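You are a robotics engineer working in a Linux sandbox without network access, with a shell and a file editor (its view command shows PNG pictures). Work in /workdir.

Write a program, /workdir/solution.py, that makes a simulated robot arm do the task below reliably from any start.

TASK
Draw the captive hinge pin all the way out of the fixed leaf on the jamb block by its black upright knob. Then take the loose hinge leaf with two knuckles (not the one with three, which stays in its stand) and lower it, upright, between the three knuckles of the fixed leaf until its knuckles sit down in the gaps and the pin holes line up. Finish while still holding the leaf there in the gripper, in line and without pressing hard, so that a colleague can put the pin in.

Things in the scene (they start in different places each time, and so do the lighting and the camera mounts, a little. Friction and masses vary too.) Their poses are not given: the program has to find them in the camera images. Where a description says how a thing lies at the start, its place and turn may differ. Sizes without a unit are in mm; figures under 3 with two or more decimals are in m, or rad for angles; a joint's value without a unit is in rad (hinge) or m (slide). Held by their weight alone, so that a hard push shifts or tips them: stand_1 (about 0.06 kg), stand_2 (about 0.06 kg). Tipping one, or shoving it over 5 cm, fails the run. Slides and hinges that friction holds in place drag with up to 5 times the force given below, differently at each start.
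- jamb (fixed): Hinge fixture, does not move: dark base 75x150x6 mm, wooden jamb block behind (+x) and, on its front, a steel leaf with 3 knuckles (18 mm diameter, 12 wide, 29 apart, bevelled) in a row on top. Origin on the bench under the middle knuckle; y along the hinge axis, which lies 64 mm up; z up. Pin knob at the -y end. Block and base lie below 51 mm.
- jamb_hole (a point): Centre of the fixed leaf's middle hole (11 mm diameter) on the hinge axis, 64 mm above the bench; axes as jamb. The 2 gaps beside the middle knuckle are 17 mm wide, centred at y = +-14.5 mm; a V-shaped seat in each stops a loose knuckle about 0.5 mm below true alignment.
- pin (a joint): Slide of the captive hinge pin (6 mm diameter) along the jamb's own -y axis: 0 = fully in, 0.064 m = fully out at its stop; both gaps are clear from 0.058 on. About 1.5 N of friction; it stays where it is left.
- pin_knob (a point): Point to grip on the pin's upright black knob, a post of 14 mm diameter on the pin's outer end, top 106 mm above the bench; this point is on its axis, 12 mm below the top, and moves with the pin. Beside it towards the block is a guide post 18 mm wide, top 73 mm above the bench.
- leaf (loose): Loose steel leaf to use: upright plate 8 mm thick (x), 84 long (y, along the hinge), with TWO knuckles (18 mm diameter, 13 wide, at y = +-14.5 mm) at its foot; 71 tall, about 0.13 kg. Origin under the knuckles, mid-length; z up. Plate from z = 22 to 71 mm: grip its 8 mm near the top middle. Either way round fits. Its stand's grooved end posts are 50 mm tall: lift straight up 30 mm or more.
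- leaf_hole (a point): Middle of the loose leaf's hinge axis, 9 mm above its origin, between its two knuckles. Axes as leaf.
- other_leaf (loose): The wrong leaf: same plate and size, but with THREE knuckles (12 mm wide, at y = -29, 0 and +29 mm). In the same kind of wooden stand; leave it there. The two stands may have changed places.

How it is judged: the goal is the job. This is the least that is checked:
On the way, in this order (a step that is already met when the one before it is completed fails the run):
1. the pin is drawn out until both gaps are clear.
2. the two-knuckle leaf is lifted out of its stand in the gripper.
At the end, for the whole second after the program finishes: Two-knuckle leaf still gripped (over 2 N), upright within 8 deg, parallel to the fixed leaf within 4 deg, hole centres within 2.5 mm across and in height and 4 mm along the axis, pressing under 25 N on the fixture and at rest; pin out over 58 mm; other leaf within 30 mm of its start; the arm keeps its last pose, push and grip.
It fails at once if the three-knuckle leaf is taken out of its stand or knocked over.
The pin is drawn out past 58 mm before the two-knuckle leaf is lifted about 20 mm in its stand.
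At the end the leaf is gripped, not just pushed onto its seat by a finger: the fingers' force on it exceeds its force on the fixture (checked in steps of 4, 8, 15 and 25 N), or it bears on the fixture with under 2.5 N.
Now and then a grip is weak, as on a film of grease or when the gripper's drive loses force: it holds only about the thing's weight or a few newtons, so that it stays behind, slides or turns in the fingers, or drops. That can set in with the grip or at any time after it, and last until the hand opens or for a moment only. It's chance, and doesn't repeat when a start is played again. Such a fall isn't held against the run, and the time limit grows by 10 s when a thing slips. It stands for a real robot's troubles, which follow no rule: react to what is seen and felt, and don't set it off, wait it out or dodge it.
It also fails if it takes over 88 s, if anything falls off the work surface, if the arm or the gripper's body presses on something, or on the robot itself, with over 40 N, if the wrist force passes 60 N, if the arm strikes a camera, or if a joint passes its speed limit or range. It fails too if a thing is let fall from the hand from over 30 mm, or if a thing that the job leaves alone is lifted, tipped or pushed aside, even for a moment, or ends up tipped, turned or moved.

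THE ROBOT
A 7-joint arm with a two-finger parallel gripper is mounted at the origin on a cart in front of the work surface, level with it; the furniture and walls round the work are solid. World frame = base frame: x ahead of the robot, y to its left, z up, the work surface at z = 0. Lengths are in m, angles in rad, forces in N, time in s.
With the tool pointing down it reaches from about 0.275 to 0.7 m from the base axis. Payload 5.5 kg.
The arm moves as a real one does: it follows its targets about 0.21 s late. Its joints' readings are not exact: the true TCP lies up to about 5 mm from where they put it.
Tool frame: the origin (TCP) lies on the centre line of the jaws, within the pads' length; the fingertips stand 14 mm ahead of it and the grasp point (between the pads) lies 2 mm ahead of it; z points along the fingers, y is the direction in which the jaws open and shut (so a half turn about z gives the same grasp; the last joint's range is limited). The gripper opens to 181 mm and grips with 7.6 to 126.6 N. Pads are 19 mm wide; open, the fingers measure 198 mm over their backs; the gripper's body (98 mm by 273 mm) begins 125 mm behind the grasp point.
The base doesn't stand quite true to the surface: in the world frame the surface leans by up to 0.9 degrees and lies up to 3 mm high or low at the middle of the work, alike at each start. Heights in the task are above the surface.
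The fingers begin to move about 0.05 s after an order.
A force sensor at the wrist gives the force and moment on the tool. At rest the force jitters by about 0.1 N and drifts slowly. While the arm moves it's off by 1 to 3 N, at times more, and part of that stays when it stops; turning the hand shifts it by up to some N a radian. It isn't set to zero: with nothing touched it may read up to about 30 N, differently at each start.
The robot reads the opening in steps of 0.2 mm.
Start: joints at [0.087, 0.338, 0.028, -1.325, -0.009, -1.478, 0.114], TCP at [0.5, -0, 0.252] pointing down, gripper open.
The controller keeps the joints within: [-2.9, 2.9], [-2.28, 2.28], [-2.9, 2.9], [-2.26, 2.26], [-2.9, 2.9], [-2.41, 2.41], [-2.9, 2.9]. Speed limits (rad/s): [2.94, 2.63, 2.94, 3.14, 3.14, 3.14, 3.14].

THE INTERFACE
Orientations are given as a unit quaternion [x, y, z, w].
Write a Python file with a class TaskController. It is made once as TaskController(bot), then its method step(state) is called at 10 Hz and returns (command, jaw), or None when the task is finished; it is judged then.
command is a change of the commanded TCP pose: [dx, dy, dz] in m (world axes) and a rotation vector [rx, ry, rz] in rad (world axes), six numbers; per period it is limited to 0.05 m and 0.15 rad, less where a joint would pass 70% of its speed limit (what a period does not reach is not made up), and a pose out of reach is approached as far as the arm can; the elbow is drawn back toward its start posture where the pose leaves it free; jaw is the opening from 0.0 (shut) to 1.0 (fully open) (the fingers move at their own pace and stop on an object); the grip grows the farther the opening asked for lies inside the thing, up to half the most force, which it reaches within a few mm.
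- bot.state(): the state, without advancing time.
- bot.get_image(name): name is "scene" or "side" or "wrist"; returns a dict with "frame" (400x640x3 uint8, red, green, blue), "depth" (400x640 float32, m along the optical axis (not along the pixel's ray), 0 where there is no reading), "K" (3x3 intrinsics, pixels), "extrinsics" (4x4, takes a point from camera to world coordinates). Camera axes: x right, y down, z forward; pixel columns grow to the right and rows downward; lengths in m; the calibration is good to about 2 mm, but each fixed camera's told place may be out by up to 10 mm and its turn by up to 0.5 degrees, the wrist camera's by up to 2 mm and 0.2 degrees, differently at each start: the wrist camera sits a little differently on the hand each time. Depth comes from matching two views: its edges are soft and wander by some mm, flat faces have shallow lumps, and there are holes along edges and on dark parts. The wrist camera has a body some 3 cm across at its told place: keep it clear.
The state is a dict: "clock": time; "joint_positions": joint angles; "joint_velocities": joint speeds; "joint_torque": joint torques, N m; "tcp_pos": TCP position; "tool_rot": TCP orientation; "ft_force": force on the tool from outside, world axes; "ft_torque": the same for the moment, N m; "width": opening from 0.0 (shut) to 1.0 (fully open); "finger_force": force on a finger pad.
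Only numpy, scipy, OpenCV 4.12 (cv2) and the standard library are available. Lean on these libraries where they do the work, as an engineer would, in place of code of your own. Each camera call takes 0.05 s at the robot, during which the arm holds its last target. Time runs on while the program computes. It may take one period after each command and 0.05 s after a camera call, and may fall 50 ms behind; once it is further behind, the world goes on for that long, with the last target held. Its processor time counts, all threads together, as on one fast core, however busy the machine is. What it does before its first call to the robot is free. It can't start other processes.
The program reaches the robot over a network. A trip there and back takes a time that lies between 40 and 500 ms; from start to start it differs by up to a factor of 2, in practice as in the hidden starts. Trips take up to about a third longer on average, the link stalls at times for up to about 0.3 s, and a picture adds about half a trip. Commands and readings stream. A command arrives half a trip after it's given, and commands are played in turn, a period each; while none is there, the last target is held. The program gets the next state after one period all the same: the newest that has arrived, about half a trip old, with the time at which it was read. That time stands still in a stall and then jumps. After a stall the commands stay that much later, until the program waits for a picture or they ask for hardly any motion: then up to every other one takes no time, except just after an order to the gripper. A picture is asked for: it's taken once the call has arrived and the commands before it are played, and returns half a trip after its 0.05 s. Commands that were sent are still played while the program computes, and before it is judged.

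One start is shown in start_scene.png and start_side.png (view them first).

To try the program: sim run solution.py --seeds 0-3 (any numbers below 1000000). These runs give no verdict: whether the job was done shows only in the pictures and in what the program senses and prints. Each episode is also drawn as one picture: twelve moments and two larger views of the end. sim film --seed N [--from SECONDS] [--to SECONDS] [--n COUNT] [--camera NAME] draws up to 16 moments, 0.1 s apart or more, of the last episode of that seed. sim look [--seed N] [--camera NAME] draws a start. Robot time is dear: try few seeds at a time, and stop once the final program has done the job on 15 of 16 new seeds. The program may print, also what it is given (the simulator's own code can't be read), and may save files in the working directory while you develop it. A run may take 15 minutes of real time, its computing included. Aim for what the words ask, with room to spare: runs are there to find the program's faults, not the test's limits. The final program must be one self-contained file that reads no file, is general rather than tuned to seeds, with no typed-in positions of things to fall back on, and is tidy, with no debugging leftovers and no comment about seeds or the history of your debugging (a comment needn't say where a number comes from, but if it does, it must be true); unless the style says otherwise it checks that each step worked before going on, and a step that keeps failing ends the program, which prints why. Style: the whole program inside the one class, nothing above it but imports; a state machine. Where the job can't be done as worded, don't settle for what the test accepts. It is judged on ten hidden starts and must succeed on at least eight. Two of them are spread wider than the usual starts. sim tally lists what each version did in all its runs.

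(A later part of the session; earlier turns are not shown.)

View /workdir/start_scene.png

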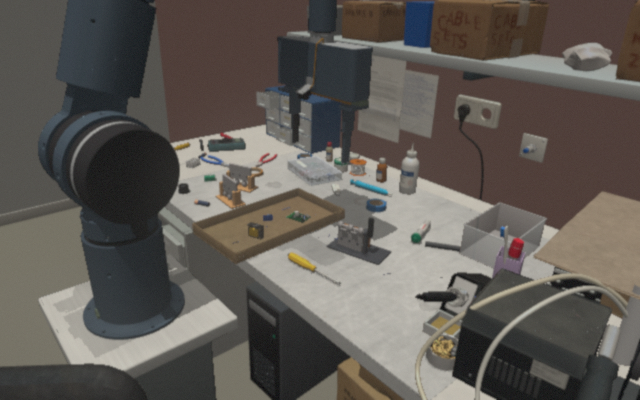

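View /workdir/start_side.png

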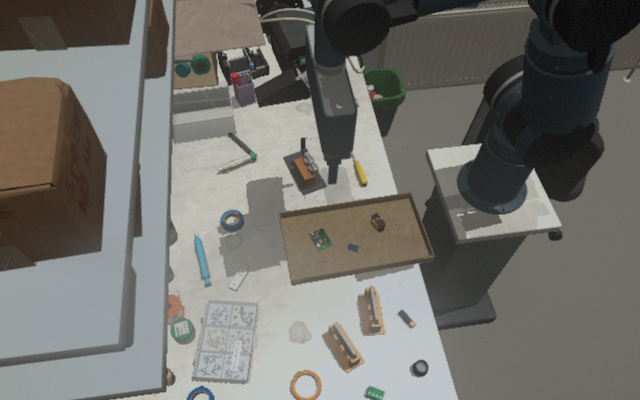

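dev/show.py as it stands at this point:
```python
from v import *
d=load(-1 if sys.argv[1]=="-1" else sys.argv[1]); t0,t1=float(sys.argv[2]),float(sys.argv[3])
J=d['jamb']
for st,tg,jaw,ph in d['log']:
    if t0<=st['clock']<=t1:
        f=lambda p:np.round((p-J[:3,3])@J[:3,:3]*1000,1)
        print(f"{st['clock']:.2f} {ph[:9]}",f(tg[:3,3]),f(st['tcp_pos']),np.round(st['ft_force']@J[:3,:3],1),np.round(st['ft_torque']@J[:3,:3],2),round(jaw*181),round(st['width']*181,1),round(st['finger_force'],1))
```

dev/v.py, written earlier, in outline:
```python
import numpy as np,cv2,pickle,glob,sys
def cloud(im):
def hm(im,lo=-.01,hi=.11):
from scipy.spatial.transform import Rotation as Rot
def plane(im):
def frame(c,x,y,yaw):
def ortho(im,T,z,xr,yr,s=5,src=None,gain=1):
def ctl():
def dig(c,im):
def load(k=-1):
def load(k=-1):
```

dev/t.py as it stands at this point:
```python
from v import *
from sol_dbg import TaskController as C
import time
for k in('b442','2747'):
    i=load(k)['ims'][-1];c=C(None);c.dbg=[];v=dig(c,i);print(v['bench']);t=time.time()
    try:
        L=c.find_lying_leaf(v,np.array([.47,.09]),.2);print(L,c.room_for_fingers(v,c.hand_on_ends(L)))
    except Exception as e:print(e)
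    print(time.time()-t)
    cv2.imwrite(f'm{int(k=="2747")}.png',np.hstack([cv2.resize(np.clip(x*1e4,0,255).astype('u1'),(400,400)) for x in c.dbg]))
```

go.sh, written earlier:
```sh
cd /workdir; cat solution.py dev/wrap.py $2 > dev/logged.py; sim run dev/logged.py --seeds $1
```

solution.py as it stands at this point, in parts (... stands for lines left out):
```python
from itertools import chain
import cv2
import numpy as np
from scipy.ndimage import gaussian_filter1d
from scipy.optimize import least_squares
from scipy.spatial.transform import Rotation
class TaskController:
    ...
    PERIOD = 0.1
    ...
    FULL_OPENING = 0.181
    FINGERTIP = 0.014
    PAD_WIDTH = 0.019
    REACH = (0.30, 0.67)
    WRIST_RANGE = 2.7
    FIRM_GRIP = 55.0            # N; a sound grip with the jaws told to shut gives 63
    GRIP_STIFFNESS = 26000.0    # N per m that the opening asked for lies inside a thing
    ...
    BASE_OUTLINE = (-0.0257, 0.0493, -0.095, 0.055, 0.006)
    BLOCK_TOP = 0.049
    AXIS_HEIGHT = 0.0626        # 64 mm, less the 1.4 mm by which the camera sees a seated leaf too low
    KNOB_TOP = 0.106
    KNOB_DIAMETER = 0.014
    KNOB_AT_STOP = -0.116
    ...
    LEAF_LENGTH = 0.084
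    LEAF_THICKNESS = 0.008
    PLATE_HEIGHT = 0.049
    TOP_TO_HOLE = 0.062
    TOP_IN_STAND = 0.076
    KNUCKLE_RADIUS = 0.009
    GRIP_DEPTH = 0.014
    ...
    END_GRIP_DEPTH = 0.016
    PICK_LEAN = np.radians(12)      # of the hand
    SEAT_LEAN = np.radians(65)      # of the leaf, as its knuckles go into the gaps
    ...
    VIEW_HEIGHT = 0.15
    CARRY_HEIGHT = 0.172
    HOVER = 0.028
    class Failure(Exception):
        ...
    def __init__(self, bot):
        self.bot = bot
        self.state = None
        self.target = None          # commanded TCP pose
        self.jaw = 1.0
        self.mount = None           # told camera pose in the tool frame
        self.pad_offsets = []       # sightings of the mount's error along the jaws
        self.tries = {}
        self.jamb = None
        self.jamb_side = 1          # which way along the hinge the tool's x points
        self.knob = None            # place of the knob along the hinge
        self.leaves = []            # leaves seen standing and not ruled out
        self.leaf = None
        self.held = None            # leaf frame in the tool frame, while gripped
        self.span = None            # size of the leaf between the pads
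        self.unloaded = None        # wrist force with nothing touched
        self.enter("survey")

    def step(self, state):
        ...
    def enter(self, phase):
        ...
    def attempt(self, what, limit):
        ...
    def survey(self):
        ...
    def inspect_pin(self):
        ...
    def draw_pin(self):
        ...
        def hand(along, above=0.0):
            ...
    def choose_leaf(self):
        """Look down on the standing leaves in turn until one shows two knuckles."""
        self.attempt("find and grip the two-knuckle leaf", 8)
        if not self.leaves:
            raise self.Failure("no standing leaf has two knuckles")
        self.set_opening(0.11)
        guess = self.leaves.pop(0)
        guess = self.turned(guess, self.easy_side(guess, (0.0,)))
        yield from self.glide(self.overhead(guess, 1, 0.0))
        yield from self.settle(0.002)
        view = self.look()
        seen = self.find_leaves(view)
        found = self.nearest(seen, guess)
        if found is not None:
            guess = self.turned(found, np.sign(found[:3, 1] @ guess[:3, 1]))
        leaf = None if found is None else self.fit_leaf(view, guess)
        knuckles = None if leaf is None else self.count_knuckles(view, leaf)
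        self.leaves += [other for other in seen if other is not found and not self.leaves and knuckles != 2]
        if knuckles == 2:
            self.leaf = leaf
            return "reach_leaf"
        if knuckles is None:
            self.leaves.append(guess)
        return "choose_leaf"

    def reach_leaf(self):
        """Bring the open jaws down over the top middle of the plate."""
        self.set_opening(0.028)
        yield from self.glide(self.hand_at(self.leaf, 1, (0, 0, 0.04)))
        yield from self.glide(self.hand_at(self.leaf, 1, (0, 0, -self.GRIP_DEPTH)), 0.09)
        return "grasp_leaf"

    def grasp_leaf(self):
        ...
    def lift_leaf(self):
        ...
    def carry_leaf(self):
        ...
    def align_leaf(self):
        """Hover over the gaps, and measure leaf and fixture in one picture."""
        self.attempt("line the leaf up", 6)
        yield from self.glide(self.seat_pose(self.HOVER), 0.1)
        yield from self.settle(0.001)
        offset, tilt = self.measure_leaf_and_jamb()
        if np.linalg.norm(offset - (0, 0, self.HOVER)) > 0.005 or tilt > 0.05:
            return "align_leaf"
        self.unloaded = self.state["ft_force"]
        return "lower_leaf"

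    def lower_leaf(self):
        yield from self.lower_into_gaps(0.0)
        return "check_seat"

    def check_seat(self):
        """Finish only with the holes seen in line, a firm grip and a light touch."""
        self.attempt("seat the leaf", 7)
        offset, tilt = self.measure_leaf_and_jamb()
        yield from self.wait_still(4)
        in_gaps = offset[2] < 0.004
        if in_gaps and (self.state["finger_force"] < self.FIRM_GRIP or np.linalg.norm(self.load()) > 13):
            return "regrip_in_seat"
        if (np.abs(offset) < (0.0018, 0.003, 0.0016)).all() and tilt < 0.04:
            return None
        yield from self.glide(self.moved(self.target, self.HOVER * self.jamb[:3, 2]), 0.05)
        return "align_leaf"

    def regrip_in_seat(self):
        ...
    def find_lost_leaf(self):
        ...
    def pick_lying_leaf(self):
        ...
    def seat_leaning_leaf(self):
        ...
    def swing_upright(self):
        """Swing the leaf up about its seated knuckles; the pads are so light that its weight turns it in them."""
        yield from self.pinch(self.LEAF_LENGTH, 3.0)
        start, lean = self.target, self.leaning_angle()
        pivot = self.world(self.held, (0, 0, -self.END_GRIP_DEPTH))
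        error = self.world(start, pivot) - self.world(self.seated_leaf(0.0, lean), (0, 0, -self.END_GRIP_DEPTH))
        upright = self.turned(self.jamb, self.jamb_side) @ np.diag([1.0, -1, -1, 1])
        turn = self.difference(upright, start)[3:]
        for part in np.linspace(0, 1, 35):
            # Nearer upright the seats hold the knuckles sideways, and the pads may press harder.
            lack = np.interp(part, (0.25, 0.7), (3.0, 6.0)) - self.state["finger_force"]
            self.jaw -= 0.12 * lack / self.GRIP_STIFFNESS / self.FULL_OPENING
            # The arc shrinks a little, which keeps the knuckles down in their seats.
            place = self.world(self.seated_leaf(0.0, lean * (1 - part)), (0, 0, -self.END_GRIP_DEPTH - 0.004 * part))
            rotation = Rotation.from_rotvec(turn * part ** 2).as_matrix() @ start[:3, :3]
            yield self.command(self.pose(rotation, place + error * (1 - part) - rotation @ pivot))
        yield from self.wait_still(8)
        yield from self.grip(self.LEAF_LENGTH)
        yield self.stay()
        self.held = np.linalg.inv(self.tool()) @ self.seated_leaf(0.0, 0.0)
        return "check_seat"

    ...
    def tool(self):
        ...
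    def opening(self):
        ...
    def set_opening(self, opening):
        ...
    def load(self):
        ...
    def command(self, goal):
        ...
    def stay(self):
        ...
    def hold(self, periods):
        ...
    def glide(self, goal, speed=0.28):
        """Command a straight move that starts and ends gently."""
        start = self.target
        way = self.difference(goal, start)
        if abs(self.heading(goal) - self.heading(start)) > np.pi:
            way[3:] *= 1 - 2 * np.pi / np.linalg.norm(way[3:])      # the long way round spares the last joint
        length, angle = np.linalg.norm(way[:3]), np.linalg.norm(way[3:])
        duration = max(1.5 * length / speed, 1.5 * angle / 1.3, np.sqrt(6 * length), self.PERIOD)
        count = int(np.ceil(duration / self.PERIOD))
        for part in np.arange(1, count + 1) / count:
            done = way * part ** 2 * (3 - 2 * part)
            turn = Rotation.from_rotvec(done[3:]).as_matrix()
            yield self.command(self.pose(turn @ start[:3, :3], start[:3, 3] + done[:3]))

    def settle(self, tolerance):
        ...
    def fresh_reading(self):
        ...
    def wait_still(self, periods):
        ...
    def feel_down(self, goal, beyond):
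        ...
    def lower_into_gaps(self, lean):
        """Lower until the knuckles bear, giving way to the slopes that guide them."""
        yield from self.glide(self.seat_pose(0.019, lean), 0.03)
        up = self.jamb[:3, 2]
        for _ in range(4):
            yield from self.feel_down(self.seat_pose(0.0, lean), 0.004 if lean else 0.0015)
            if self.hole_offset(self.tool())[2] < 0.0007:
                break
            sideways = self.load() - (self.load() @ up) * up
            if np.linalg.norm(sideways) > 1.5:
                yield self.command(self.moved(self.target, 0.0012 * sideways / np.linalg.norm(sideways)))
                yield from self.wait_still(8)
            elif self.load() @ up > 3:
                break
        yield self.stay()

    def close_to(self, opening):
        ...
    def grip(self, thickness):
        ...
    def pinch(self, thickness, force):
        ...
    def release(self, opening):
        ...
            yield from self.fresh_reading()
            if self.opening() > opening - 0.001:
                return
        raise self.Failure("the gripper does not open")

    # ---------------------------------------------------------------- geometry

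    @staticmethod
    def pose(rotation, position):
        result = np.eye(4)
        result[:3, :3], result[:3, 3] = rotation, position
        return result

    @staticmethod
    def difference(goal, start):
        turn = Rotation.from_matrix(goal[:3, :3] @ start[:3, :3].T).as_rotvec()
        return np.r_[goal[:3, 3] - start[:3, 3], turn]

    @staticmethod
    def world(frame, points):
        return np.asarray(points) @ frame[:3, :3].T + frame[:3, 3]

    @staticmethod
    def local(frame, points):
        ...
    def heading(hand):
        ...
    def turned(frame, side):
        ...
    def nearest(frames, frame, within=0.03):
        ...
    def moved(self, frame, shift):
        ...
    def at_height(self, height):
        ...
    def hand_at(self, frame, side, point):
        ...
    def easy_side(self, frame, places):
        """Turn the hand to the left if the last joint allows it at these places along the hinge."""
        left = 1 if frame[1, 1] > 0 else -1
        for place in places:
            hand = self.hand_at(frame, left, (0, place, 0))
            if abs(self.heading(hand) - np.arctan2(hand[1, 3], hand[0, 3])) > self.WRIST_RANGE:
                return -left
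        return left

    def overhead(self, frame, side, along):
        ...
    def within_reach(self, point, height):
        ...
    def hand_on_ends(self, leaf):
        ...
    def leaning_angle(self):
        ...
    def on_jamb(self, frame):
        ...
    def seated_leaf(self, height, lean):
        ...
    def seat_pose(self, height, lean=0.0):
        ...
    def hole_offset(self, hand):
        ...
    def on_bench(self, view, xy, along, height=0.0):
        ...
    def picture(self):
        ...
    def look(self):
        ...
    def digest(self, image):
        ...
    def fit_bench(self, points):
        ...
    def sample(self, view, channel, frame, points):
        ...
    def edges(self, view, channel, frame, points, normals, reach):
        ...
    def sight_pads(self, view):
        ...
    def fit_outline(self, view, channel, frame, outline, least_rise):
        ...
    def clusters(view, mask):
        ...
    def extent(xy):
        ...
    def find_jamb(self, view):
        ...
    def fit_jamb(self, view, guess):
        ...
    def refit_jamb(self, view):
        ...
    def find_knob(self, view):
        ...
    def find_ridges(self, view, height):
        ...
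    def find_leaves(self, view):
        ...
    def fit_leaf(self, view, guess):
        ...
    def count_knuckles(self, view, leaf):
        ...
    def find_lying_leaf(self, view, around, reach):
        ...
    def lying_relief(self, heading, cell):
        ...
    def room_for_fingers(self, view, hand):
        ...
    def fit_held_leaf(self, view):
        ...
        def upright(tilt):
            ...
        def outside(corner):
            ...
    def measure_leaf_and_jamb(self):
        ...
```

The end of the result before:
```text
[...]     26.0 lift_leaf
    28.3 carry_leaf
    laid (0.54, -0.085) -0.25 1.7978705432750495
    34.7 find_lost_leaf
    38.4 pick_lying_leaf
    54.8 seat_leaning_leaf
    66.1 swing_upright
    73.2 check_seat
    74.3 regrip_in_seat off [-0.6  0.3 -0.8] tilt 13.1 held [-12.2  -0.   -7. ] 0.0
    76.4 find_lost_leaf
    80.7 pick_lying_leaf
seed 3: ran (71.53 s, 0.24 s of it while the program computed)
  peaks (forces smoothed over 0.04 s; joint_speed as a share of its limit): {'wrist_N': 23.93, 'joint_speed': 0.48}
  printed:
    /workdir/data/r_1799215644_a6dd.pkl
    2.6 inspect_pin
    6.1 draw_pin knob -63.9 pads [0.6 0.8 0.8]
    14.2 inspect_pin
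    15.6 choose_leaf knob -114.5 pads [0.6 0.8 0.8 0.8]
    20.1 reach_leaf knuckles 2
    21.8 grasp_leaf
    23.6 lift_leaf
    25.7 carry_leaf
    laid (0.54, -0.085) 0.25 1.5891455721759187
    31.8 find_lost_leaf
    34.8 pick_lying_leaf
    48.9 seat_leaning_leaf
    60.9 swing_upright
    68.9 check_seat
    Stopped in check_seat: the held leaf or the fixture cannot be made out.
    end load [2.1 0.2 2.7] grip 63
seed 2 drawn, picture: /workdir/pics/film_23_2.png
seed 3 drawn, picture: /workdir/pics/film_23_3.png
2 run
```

```bash
cd /workdir; python3 dev/show.py 1a72 66 76.5| awk 'NR%4==0'; python3 dev/show.py a6dd 60 70 | awk 'NR%4==0'; cat > dev/t.py <<'E'
from v import *
A=[i for i in load('1a72')['ims'] if i['phase']=='check_seat'][0];B=load('a6dd')['ims'][-1];c=ctl();out=[]
for i in (A,B):
    v=dig(c,i);P=c.local(v['tool'],v['points'][v['depth']>0])*1000
    P=P[(abs(P[:,1])<25)&(abs(P[:,0])<60)&(abs(P[:,2])<70)]
    im=np.full((700,840,3),255,'u1')
    for x in range(-60,61,10):cv2.line(im,((x+60)*7,0),((x+60)*7,700),(200,200,200) if x else (0,0,255))
    for z in range(-30,71,10):cv2.line(im,(0,(z+30)*7),(840,(z+30)*7),(200,200,200) if z else (0,0,255))
    for p in P:cv2.circle(im,(int((p[0]+60)*7),int((p[2]+30)*7)),1,(0,0,0),-1)
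    out.append(np.vstack([im,cv2.resize(i['frame'][140:300,200:410,::-1],(840,640))]))
    print(c.fit_jamb(v,c.jamb) is not None,c.fit_held_leaf(v))
cv2.imwrite('m0.png',np.hstack(out))
E
python3 dev/t.py
```

View /workdir/m0.png

```text
66.32 swing_upr [-40.5   0.   90.7] [-40.4   0.   90.7] [ 2.8 -2.8 -7.5] [ 0.09 -1.14  0.03] 84 83.2 63.3
66.72 swing_upr [-40.5   0.   90.7] [-41.4   0.2  91. ] [  1.7  -2.7 -10.4] [ 0.19 -0.95  0.  ] 84 84.1 5.9
67.11 swing_upr [-40.5   0.   90.7] [-41.3   0.1  90.9] [  1.5  -2.5 -10.6] [ 0.22 -0.88  0.  ] 84 84.1 5.7
67.52 swing_upr [-40.5   0.   90.7] [-41.2   0.1  90.9] [  1.   -2.8 -10.8] [ 0.12 -0.77  0.01] 84 84.1 3.4
67.90 swing_upr [-38.9   0.   93.4] [-40.4   0.1  91.1] [  0.5  -2.6 -11.1] [ 0.17 -0.66  0.  ] 84 84.1 3.3
68.31 swing_upr [-35.4   0.   98.4] [-40.4   0.2  91.1] [  0.7  -3.  -11.1] [ 0.14 -0.67  0.01] 84 84.1 3.3
68.72 swing_upr [-31.4   0.  102.8] [-38.2   0.1  93.6] [  0.1  -2.5 -11. ] [ 0.16 -0.59  0.  ] 84 84.1 2.8
69.11 swing_upr [-27.    0.1 106.6] [-34.4  -0.2  99.6] [  0.2  -2.5 -11.2] [ 0.18 -0.59  0.01] 84 84.1 2.3
69.52 swing_upr [-22.3   0.1 109.7] [-29.1  -0.6 105.4] [-4.5 -1.3 -7. ] [ 0.54  0.82 -0.06] 84 84.1 2.4
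69.92 swing_upr [-17.3   0.1 112.1] [-24.9  -1.  107.9] [ -0.   -3.3 -11.5] [ 0.13 -0.5   0.  ] 84 84.1 3.1
70.31 swing_upr [-12.3   0.1 113.7] [-21.6  -0.3 110.7] [-3.9 -3.6 -6.5] [-0.22  0.94  0.07] 84 83.9 4.2
70.72 swing_upr [ -7.3   0.1 114.5] [-16.8  -0.3 113.1] [-5.7 -4.4 -2.5] [-0.37  1.75  0.05] 84 83.9 5.0
71.12 swing_upr [ -2.4   0.1 114.6] [-10.9   0.2 114.4] [-2.5 -2.9 -7.2] [0.14 0.63 0.  ] 84 83.9 5.3
71.52 swing_upr [ -2.4   0.1 114.6] [ -6.2   0.2 115.1] [-3.  -2.1 -2.6] [ 0.31  0.96 -0.02] 84 83.9 5.6
71.91 swing_upr [ -2.4   0.1 114.6] [ -2.5   0.1 115.7] [-2.  -2.9 -6.5] [ 0.1  0.6 -0. ] 84 83.9 5.7
72.32 swing_upr [ -2.4   0.1 114.6] [ -1.7   0.  115.3] [-2.4 -2.3  2.3] [ 0.29  0.82 -0.02] 83 83.9 5.7
72.71 swing_upr [ -2.4   0.1 114.6] [ -1.7   0.1 115.4] [-1.2 -3.  -3.8] [ 0.02  0.4  -0.02] 0 83.9 5.7
73.12 swing_upr [ -1.9   0.2 115.5] [ -1.9   0.2 115.5] [ 0.2 -3.2 -8.8] [ 0.01 -0.03  0.01] 0 82.8 63.3
74.20 check_sea [ -1.9   0.2 115.5] [ -2.5   0.2 115.2] [-0.4 -1.3  7.8] [ 0.6   0.14 -0.02] 0 82.8 63.3
74.60 regrip_in [ -1.9   0.2 115.5] [ -2.5   0.2 115.2] [ 0.3 -0.9  5.5] [ 0.76 -0.02 -0.03] 86 82.8 63.3
74.99 regrip_in [ -1.9   0.2 115.5] [ -3.1   0.4 114.7] [-0.2 -2.6 -8.7] [0.15 0.01 0.01] 86 86.1 0.0
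75.40 regrip_in [ -1.9   0.2 115.5] [ -1.8   0.3 115.8] [ 0.2 -2.8 -9. ] [ 0.16 -0.01  0.01] 86 86.1 0.0
75.80 regrip_in [ -1.9   0.2 115.5] [ -1.7   0.3 115.9] [-0.1 -2.8 -8.9] [ 0.16 -0.01  0.02] 82 86.1 0.0
76.20 regrip_in [ -1.9   0.2 115.5] [ -1.7   0.3 115.9] [ 0.1 -2.7 -9. ] [ 0.16 -0.01  0.01] 0 83.6 0.0
60.38 seat_lean [40.3 -0.2 90.1] [40.4 -0.3 89.9] [5.7 0.7 4.1] [ 0.29 -0.43 -0.04] 0 83.2 63.2
60.77 seat_lean [40.5 -0.1 89.9] [40.5 -0.1 89.9] [ 3.4 -0.9  3. ] [-0.27  0.3  -0.09] 0 83.2 63.3
61.17 swing_upr [40.5 -0.1 89.9] [40.3  0.2 89.8] [ 8.  -0.6  5. ] [-0.17 -1.18 -0.12] 84 83.4 38.3
61.58 swing_upr [40.5 -0.1 89.9] [40.2  0.8 89.7] [ 6.3 -0.8  2.1] [-0.16 -0.56 -0.07] 84 84.1 6.6
61.98 swing_upr [40.5 -0.1 89.9] [40.   0.3 90. ] [4.3 0.4 0.9] [ 0.11  0.12 -0.  ] 84 84.1 5.7
62.38 swing_upr [40.5 -0.1 89.9] [40.3  0.  90.3] [ 3.3 -0.  -0.3] [ 0.    0.44 -0.01] 84 84.1 3.7
62.77 swing_upr [38.  -0.1 93.9] [40.3 -0.  90.3] [ 2.8 -0.2 -0.3] [ 0.    0.6  -0.01] 84 84.1 3.7
63.17 swing_upr [34.2 -0.1 98.8] [39.9  0.9 90.5] [ 3.9 -0.1  0.6] [-0.03  0.11 -0.02] 84 84.1 3.4
63.58 swing_upr [ 30.   -0.  103.1] [35.9 -0.  97.3] [ 3.1  0.1 -0.5] [ 0.01  0.47 -0.01] 84 84.1 2.4
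63.98 swing_upr [ 25.4  -0.  106.8] [ 32.1  -0.2 102.1] [ 4.2 -0.4  0.8] [-0.09 -0.   -0.02] 84 84.1 2.0
64.38 swing_upr [ 20.5  -0.  109.7] [ 27.6  -0.2 106.5] [ 4.8 -0.9  1. ] [-0.13 -0.1  -0.02] 84 84.1 2.4
64.78 swing_upr [ 15.4  -0.  111.9] [ 23.5  -0.4 110.8] [5.9 0.2 2.7] [ 0.15 -0.68  0.02] 84 84.1 3.2
65.17 swing_upr [ 10.2  -0.  113.4] [ 17.7  -0.3 111.9] [7.4 0.3 5.1] [ 0.13 -1.25  0.01] 84 83.9 3.6
65.58 swing_upr [  5.  -0. 114.] [ 10.7  -1.3 113.2] [5.6 2.8 2.9] [ 0.95 -0.52  0.14] 84 83.9 4.3
65.97 swing_upr [  1.2   0.  113.9] [  7.7  -0.6 114.4] [ 5.6 -0.7  4.7] [-0.13 -0.75  0.05] 84 83.9 5.2
66.38 swing_upr [  1.2   0.  113.9] [  3.3  -0.4 114.7] [6.2 0.7 9.8] [ 0.03 -0.93  0.07] 84 83.9 5.6
66.78 swing_upr [  1.2   0.  113.9] [  2.   -0.2 114.4] [ 4.4 -2.   6. ] [-0.53 -0.66  0.05] 84 83.9 5.7
67.17 swing_upr [  1.2   0.  113.9] [  2.8   0.7 114.3] [ 3.9 -1.6  5.5] [-0.47 -0.35  0.03] 84 83.9 5.7
67.58 swing_upr [  1.2   0.  113.9] [  3.4   1.3 114.1] [3.8 0.6 6.8] [ 0.29 -0.3   0.02] 84 83.9 5.5
67.97 swing_upr [  1.2   0.  113.9] [  3.7   1.2 113.9] [3.8 0.9 8.4] [ 0.39 -0.35  0.04] 0 83.9 5.5
68.38 swing_upr [  1.2   0.  113.9] [  3.6   0.7 113.8] [3.1 0.4 0.5] [ 0.11 -0.1   0.  ] 0 84.1 2.6
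68.78 swing_upr [  1.8  -0.2 114.5] [  1.8  -0.2 114.5] [ 4.2 -0.1  0.1] [-0.09 -0.43  0.02] 0 82.1 63.3
True [[ 0.9748  0.     -0.223  -0.0122]
 [ 0.     -1.     -0.     -0.    ]
 [-0.223   0.     -0.9748 -0.007 ]
 [ 0.      0.      0.      1.    ]]
True None
```

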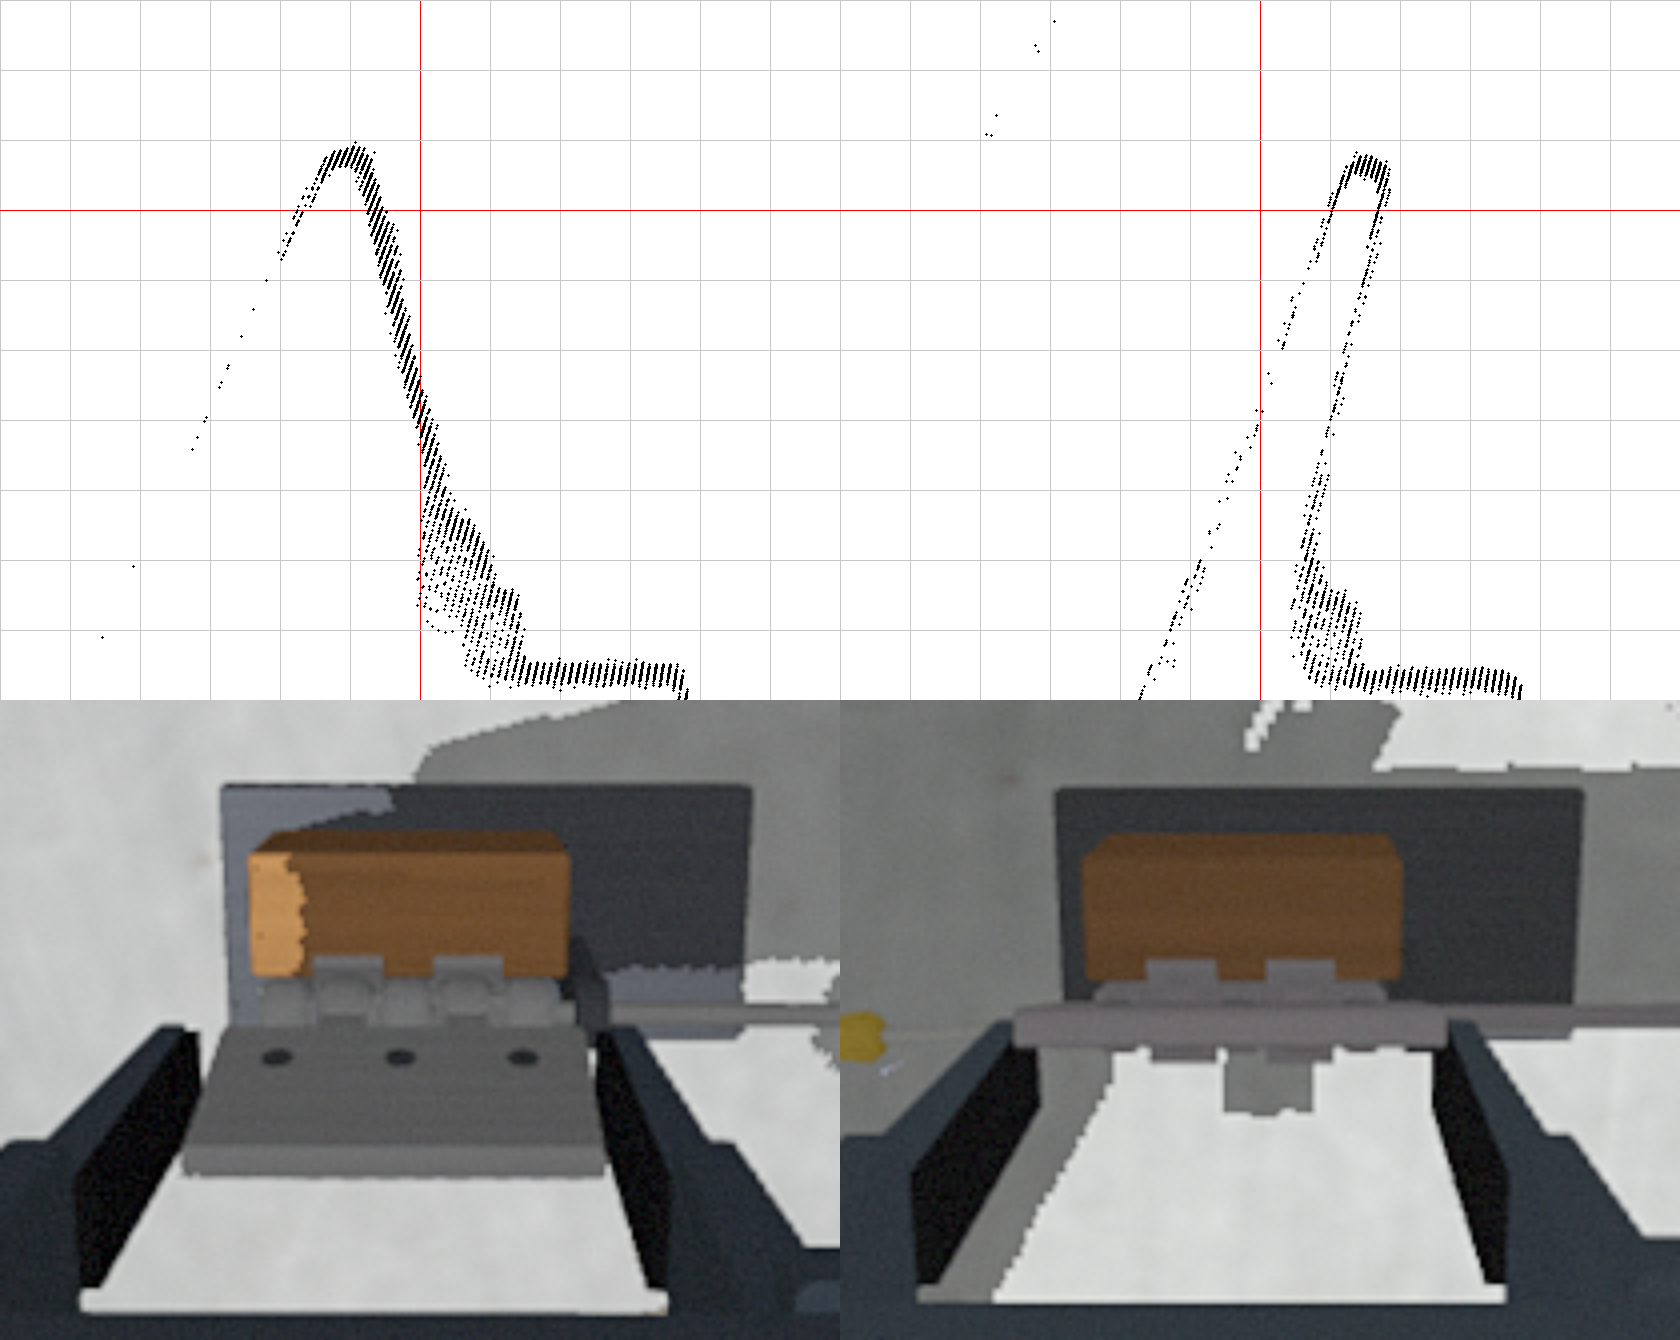

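```bash
cd /workdir; python3 - <<'E'
s=open('solution.py').read()
def rep(a,b,n=1):
    global s
    assert s.count(a)>=1,a
    s=s.replace(a,b)
rep("""        yield from self.wait_still(8)
        yield from self.grip(self.LEAF_LENGTH)
""","""        # The leaf turns about the pads' trailing corners: go on by that much, then centre the pads on it.
        centred = self.target
        ahead = -np.sign(lean) * self.jamb_side * self.jamb[:3, 0]
        yield from self.glide(self.moved(centred, 0.55 * self.PAD_WIDTH * ahead), 0.02)
        yield from self.wait_still(7)
        yield from self.release(self.LEAF_LENGTH + 0.005)
        yield from self.glide(centred, 0.05)
        yield from self.wait_still(6)
        yield from self.grip(self.LEAF_LENGTH)
""")
open('solution.py','w').write(s)
E
sh dev/go.sh 2-3 dev/laydown.py
```

```text
seed 2: ran (77.0 s, 0.23 s of it while the program computed)
  peaks (forces smoothed over 0.04 s; joint_speed as a share of its limit): {'wrist_N': 27.3, 'joint_speed': 0.47}
  printed:
    /workdir/data/r_1799215774_b96a.pkl
    3.2 inspect_pin
    7.0 draw_pin knob -58.9 pads [1.  1.5 1.4]
    15.6 inspect_pin
    17.4 choose_leaf knob -115.5 pads [1.  1.5 1.4 1.4]
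    22.2 reach_leaf knuckles 2
    23.9 grasp_leaf
    26.0 lift_leaf
    28.3 carry_leaf
    laid (0.54, -0.085) -0.25 1.7978705432750495
    34.7 find_lost_leaf
    38.4 pick_lying_leaf
    51.9 seat_leaning_leaf
    63.3 swing_upright
    74.2 check_seat
    The pin is out and the leaf is held in its seat.
    end off [-0.2  0.3 -0.6] tilt 1.9 held [ 0.3  0.  -8.7] 0.0 load [ 0.6 -0.4  1.6] grip 63
seed 3: ran (77.26 s, 0.35 s of it while the program computed)
  peaks (forces smoothed over 0.04 s; joint_speed as a share of its limit): {'wrist_N': 23.93, 'joint_speed': 0.48}
  printed:
    /workdir/data/r_1799215775_2e6c.pkl
    2.6 inspect_pin
    6.1 draw_pin knob -63.9 pads [0.6 0.8 0.8]
    14.2 inspect_pin
    15.6 choose_leaf knob -114.5 pads [0.6 0.8 0.8 0.8]
    20.1 reach_leaf knuckles 2
    21.8 grasp_leaf
    23.6 lift_leaf
    25.7 carry_leaf
    laid (0.54, -0.085) 0.25 1.5891455721759187
    31.8 find_lost_leaf
    34.8 pick_lying_leaf
    48.9 seat_leaning_leaf
    61.2 swing_upright
    71.8 find_lost_leaf
    Stopped in find_lost_leaf: the leaf has fallen and is not to be seen lying flat.
    end load [-2.4 -0.1  0.8] grip 0
seed 2 drawn, picture: /workdir/pics/film_25_2.png
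seed 3 drawn, picture: /workdir/pics/film_25_3.png
2 run
```

```bash
cd /workdir; python3 dev/show.py 2e6c 62 72| awk 'NR%3==0'; sim film --seed 3 --from 63 --to 72 --n 12 --camera wrist
```

View /workdir/pics/film_25_2.png

View /workdir/pics/part_4_3.png

```text
62.26 swing_upr [40.1  0.1 89.9] [39.7  0.5 89.8] [ 2.1 -0.   0.5] [-0.01  0.79  0.  ] 84 83.9 5.0
62.55 swing_upr [40.1  0.1 89.9] [40.5 -0.  90.4] [ 2. -0.  0.] [0.02 0.76 0.01] 84 84.1 3.0
62.86 swing_upr [40.1  0.1 89.9] [40.6  0.2 90.4] [ 1.9 -0.3  0.3] [-0.06  0.74 -0.01] 84 84.1 3.0
63.15 swing_upr [37.7  0.  94. ] [40.7  0.3 90.4] [1.8 0.  0.1] [-0.06  0.75 -0.01] 84 84.1 3.0
63.45 swing_upr [34.9  0.  97.7] [39.7  0.1 90.3] [ 2.9 -0.  -0.6] [-0.02  0.56  0.01] 84 84.1 3.0
63.75 swing_upr [ 31.9   0.  101.2] [37.6 -0.  95. ] [ 2.9 -0.5 -0.8] [0.01 0.55 0.  ] 84 84.1 3.0
64.05 swing_upr [ 28.6   0.  104.3] [34.7  0.  98.8] [ 2.8 -0.8 -1. ] [-0.01  0.53  0.01] 84 84.1 3.0
64.35 swing_upr [ 25.1   0.  107. ] [ 31.6  -0.  102.2] [ 3.3 -0.5 -0.7] [ 0.    0.51 -0.  ] 84 84.1 3.1
64.65 swing_upr [ 21.5   0.  109.3] [ 28.3  -0.  105.4] [ 2.9  0.1 -0.4] [0.   0.47 0.01] 84 84.1 3.4
64.95 swing_upr [ 17.7   0.  111.2] [ 25.4  -0.4 109.6] [ 2.8 -0.2 -0.9] [0.01 0.44 0.01] 84 84.1 3.9
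65.26 swing_upr [ 13.9   0.  112.6] [ 21.2  -0.1 110.8] [ 2.5 -0.2 -1. ] [-0.    0.38 -0.01] 84 84.1 4.5
65.55 swing_upr [ 10.    0.  113.6] [ 17.6  -0.3 111.8] [ 3.2 -0.4 -0.9] [-0.    0.29  0.01] 84 84.1 5.0
65.86 swing_upr [  6.2   0.  114.2] [ 13.1  -1.2 113.3] [ 3.1 -0.1 -0.6] [0.   0.24 0.01] 84 83.9 5.5
66.15 swing_upr [  2.4   0.  114.3] [  9.7  -0.8 114.1] [ 2.9  0.5 -0.9] [-0.    0.16  0.01] 84 83.9 5.8
66.45 swing_upr [ -0.4   0.  114.3] [  6.4  -0.2 114.6] [ 3.   0.3 -1.2] [ 0.01  0.08 -0.  ] 84 83.9 5.9
66.75 swing_upr [ -5.9   0.  114.3] [  2.9  -0.  114.6] [ 2.8  0.  -0.3] [ 0.   -0.01  0.  ] 84 83.9 6.0
67.05 swing_upr [ -9.3   0.  114.3] [  0.3   0.  114.1] [ 3.  -0.1 -0.9] [ 0.   -0.06 -0.  ] 84 83.9 6.0
67.36 swing_upr [ -9.3   0.  114.3] [ -3.9   1.4 114.7] [ 2.5  0.  -0.4] [ 0.01 -0.05  0.01] 84 83.9 6.0
67.65 swing_upr [ -9.3   0.  114.3] [ -8.4   0.5 114.9] [ 2.7 -0.1 -0.7] [-0.03 -0.05  0.01] 84 83.9 6.0
67.95 swing_upr [ -9.3   0.  114.3] [ -9.5  -0.6 114.8] [ 2.9  0.  -0.9] [-0.01 -0.06  0.01] 84 83.9 6.0
68.25 swing_upr [ -9.3   0.  114.3] [ -9.   -0.1 114.7] [ 3.1  0.3 -1. ] [ 0.   -0.07  0.  ] 84 83.9 6.0
68.55 swing_upr [ -9.3   0.  114.3] [ -9.   -0.1 114.7] [ 2.8  0.2 -0.8] [ 0.   -0.05  0.  ] 89 83.9 6.0
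68.85 swing_upr [ -9.3   0.  114.3] [ -9.   -0.1 114.7] [ 3.1 -0.   0.4] [-0.   -0.04  0.  ] 89 86.9 0.0
69.16 swing_upr [ -0.4   0.  114.3] [ -9.   -0.1 114.7] [ 3.1 -0.1  0.3] [ 0.01 -0.04  0.01] 89 89.1 0.0
69.45 swing_upr [  1.2   0.  114.3] [ -8.8   0.1 114.7] [2.9 0.  0.3] [-0.01 -0.03  0.01] 89 89.1 0.0
69.75 swing_upr [  1.2   0.  114.3] [ -1.1  -0.6 115.5] [3.4 0.2 0.7] [-0.01 -0.07  0.02] 89 89.1 0.0
70.05 swing_upr [  1.2   0.  114.3] [  0.8  -0.5 114.5] [ 3.  -0.2  0.4] [-0.   -0.04  0.01] 89 89.1 0.0
70.35 swing_upr [  1.2   0.  114.3] [  1.3  -0.3 114.7] [ 3.  -0.1  0.2] [ 0.   -0.03  0.  ] 89 89.1 0.0
70.66 swing_upr [  1.2   0.  114.3] [  1.6  -0.  114.7] [3.1 0.1 0. ] [ 0.   -0.04  0.01] 89 89.1 0.0
70.95 swing_upr [  1.2   0.  114.3] [  1.8   0.2 114.6] [ 3.1 -0.   0.2] [-0.01 -0.05 -0.01] 87 89.1 0.0
71.25 swing_upr [  1.2   0.  114.3] [  2.    0.4 114.6] [ 3.  -0.2  0.1] [-0.01 -0.04  0.  ] 83 88.4 0.0
71.56 swing_upr [  1.2   0.  114.3] [  1.9   0.  114.6] [ 3.  -0.   0.2] [-0.01 -0.04  0.  ] 0 84.3 0.0
71.85 find_lost [  1.2  -0.  118.2] [  1.8  -0.2 114.5] [ 2.9 -0.   0.2] [ 0.01 -0.04  0.  ] 0 77.3 0.0
picture: /workdir/pics/part_4_3.png
```

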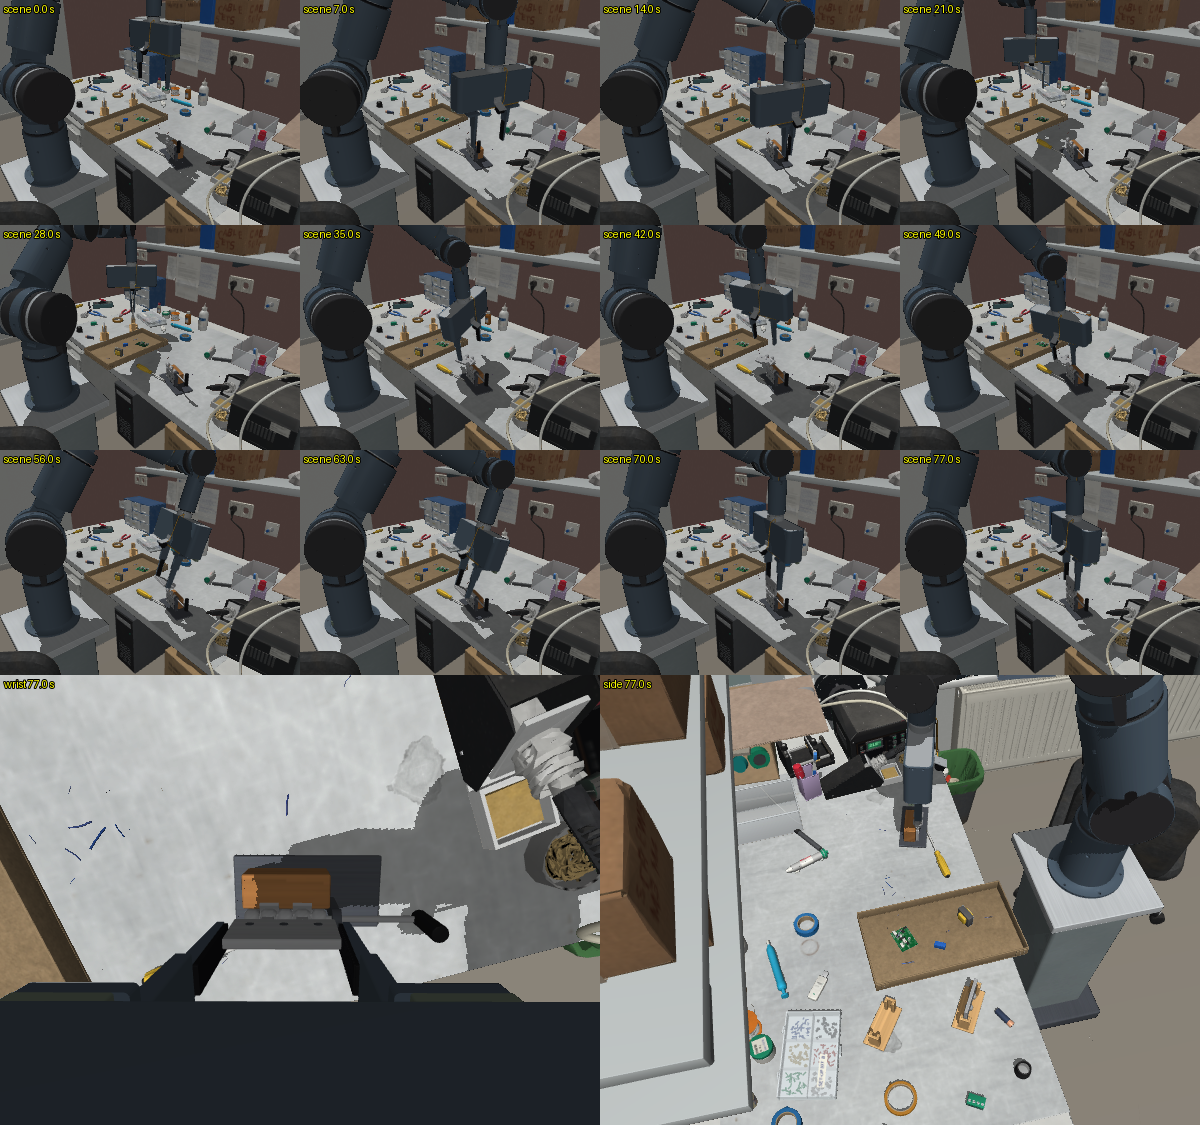

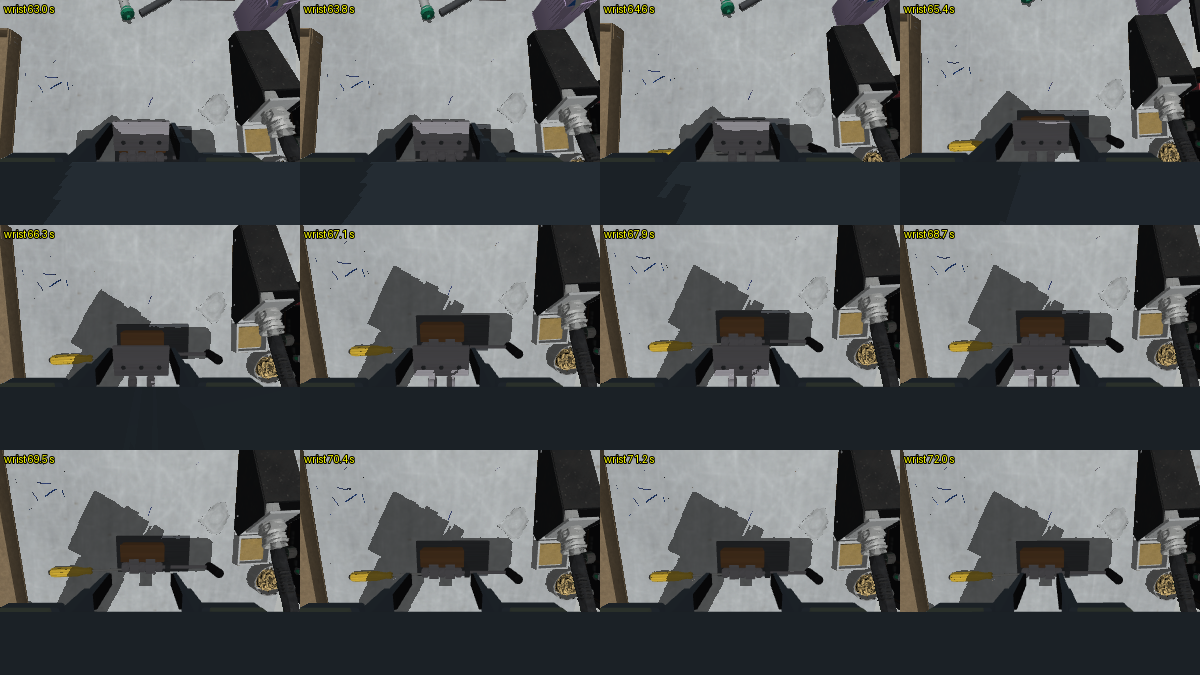

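```bash
cd /workdir; python3 - <<'E'
s=open('solution.py').read()
def rep(a,b,n=1):
    global s
    assert s.count(a)>=1,a
    s=s.replace(a,b)
def between(a,b,new):
    global s
    i=s.index(a);j=s.index(b,i);s=s[:i]+new+s[j:]
rep("self.pinch(self.LEAF_LENGTH, 3.0)","self.pinch(self.LEAF_LENGTH, 1.8)")
rep("np.interp(part, (0.25, 0.7), (3.0, 6.0))","np.interp(part, (0.3, 0.8), (1.9, 6.0))")
rep("""        yield from self.release(self.LEAF_LENGTH + 0.005)
        yield from self.glide(centred, 0.05)
        yield from self.wait_still(6)
        yield from self.grip(self.LEAF_LENGTH)
        yield self.stay()
        self.held = np.linalg.inv(self.tool()) @ self.seated_leaf(0.0, 0.0)
""","""        offset, tilt = self.measure_leaf_and_jamb()
        if np.linalg.norm(offset) > 0.004 or tilt > 0.09:
            # It would not stand by itself, so keep hold of it as it is.
            yield from self.grip(self.LEAF_LENGTH)
            return "check_seat"
        yield from self.release(self.LEAF_LENGTH + 0.005)
        yield from self.glide(centred, 0.05)
        yield from self.wait_still(6)
        yield from self.grip(self.LEAF_LENGTH)
        yield self.stay()
""")
rep("""        in_gaps = offset[2] < 0.004
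        if in_gaps and (""","""        would_stand = np.linalg.norm(offset) < 0.004 and tilt < 0.09
        if would_stand and (""")
between("        self.leaves += [other for other in seen","    def reach_leaf",'''        if knuckles == 2:
            self.leaf = leaf
            return "reach_leaf"
        (self.wrong_leaves if knuckles == 3 else self.leaves).append(guess)
        self.leaves += [other for other in seen if self.nearest(self.leaves + self.wrong_leaves, other) is None]
        return "choose_leaf"

''')
rep("        self.leaf = None\n","        self.wrong_leaves = []\n        self.leaf = None\n")
rep('''    @staticmethod
    def heading(hand):
        return np.arctan2(hand[1, 0], hand[0, 0])
''','''    @staticmethod
    def bearing_and_twist(hand):
        """Bearing of the TCP from the base, and the turn of the tool's x from it, which the last joint must give."""
        place = complex(*hand[:2, 3])
        return np.array([np.angle(place), np.angle(complex(*hand[:2, 0]) / place)])
''')
rep("abs(self.heading(goal) - self.heading(start)) > np.pi","abs(np.sum(self.bearing_and_twist(goal) - self.bearing_and_twist(start))) > np.pi")
rep("""            hand = self.hand_at(frame, left, (0, place, 0))
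            if abs(self.heading(hand) - np.arctan2(hand[1, 3], hand[0, 3])) > self.WRIST_RANGE:""","""            if abs(self.bearing_and_twist(self.hand_at(frame, left, (0, place, 0)))[1]) > self.WRIST_RANGE:""")
open('solution.py','w').write(s)
E
cat > dev/skew.py <<'E'

# Test rig only: hand the other way round at the fixture, and a leaf that sits shallow and turned in the grip.
_Logged = TaskController
class TaskController(_Logged):
    def easy_side(s,f,p):
        r=super().easy_side(f,p)
        return -r if len(p)==2 else r
    def reach_leaf(s):
        yield from super().reach_leaf()
        if hasattr(s,'_sk'): return "grasp_leaf"
        s._sk=1
        T=s.target@s.pose(Rotation.from_euler('y',.2).as_matrix(),(0.006,0,-0.012))
        yield from s.glide(T,.05)
        return "grasp_leaf"
    def lift_leaf(s):
        r=yield from super().lift_leaf()
        if r=='carry_leaf': s.held=s.pose(np.c_[(0,1,0),(1,0,0),(0,0,-1)],(0,0,-.014))
        return r
E
cat > dev/seatdrop.py <<'E'

# Test rig only: the leaf leaves the fingers just over the seats.
_Logged = TaskController
class TaskController(_Logged):
    def lower_leaf(s):
        if hasattr(s,'_dr'): return (yield from super().lower_leaf())
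        s._dr=1
        yield from s.glide(s.seat_pose(.004),.03); yield from s.settle(.001)
        s.held=None
        yield from s.release(.010); yield from s.glide(s.moved(s.target,(0,0,.035)),.05)
        return "find_lost_leaf"
E
sh dev/go.sh 3 dev/laydown.py; sh dev/go.sh 8 dev/skew.py; sh dev/go.sh 9 dev/seatdrop.py
```

```text
seed 3: ran (81.05 s, 0.22 s of it while the program computed)
  peaks (forces smoothed over 0.04 s; joint_speed as a share of its limit): {'wrist_N': 23.93, 'joint_speed': 0.48}
  printed:
    /workdir/data/r_1799215904_2047.pkl
    2.6 inspect_pin
    6.1 draw_pin knob -63.9 pads [0.6 0.8 0.8]
    14.2 inspect_pin
    15.6 choose_leaf knob -114.5 pads [0.6 0.8 0.8 0.8]
    20.1 reach_leaf knuckles 2
    21.8 grasp_leaf
    23.6 lift_leaf
    25.7 carry_leaf
    laid (0.54, -0.085) 0.25 1.5891455721759187
    31.8 find_lost_leaf
    34.8 pick_lying_leaf
    48.8 seat_leaning_leaf
    61.2 swing_upright
    69.1 check_seat off [-0.   1.  -1.1] tilt 5.8 held [13.   0.  -7.2] 0.0
    70.8 align_leaf off [ 0.3 -0.3 -1. ] tilt 5.5 held [13.   0.  -7.3] 0.0
    72.3 lower_leaf off [ 0.   0.7 27.7] tilt 0.4 held [13.   0.  -7.2] 0.0
    78.7 check_seat
    The pin is out and the leaf is held in its seat.
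    end off [-0.  -0.1 -0.9] tilt 0.3 held [13.1  0.  -7.2] 0.0 load [-1.  -0.6  5.9] grip 63
seed 3 drawn, picture: /workdir/pics/film_26_3.png
1 run
seed 8: ran (51.04 s)
  peaks (forces smoothed over 0.04 s; joint_speed as a share of its limit): {'wrist_N': 21.44, 'joint_speed': 0.3}
  printed:
    /workdir/data/r_1799215974_7f0c.pkl
    0.9 inspect_pin
    4.4 draw_pin knob -55.6 pads [0.4 0.1]
    13.0 inspect_pin
    15.4 choose_leaf knob -116.8 pads [0.4 0.1 0.4]
    21.6 reach_leaf knuckles 2
    23.8 grasp_leaf
    26.6 lift_leaf
    28.9 carry_leaf
    35.1 align_leaf off [ 0.9 19.2 52. ] tilt 12.2 held [-6.2 -0.  -2.7] 12.1
    38.9 lower_leaf off [-0.1 -1.  28.5] tilt 1.0 held [-5. -0. -3.] 13.2
    44.4 check_seat
    45.4 regrip_in_seat off [ 0.2 -1.4 -0.8] tilt 1.0 held [-6.1 -0.  -2.7] 12.4
    47.7 check_seat
    The pin is out and the leaf is held in its seat.
    end off [ 0.1 -1.6 -0.6] tilt 0.5 held [-4.5 -0.  -2.1] 13.8 load [0.9 0.4 1.6] grip 63
seed 8 drawn, picture: /workdir/pics/film_27_8.png
1 run
seed 9: ran (40.04 s)
  peaks (forces smoothed over 0.04 s; joint_speed as a share of its limit): {'wrist_N': 18.92, 'joint_speed': 0.52}
  printed:
    /workdir/data/r_1799216027_592a.pkl
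    0.8 inspect_pin
    3.9 draw_pin knob -63.2 pads [1.8]
    12.0 inspect_pin
    13.3 choose_leaf knob -115.6 pads [1.8 1.8]
    17.6 reach_leaf knuckles 2
    19.3 grasp_leaf
    21.0 lift_leaf
    23.1 carry_leaf
    27.3 align_leaf off [-0.7  0.1 61.6] tilt 0.4 held [  0.9   0.  -14.3] 0.4
    28.9 lower_leaf off [-0.1  0.3 27.1] tilt 0.4 held [  1.    0.  -14.2] 0.3
    32.1 find_lost_leaf
    34.2 reach_leaf
    36.0 grasp_leaf
    37.7 check_seat
    The pin is out and the leaf is held in its seat.
    end off [-0.4 -0.4  0.2] tilt 0.7 held [  1.1   0.  -13.9] 0.7 load [ 3.2 -0.2  3.9] grip 63
seed 9 drawn, picture: /workdir/pics/film_28_9.png
1 run
```

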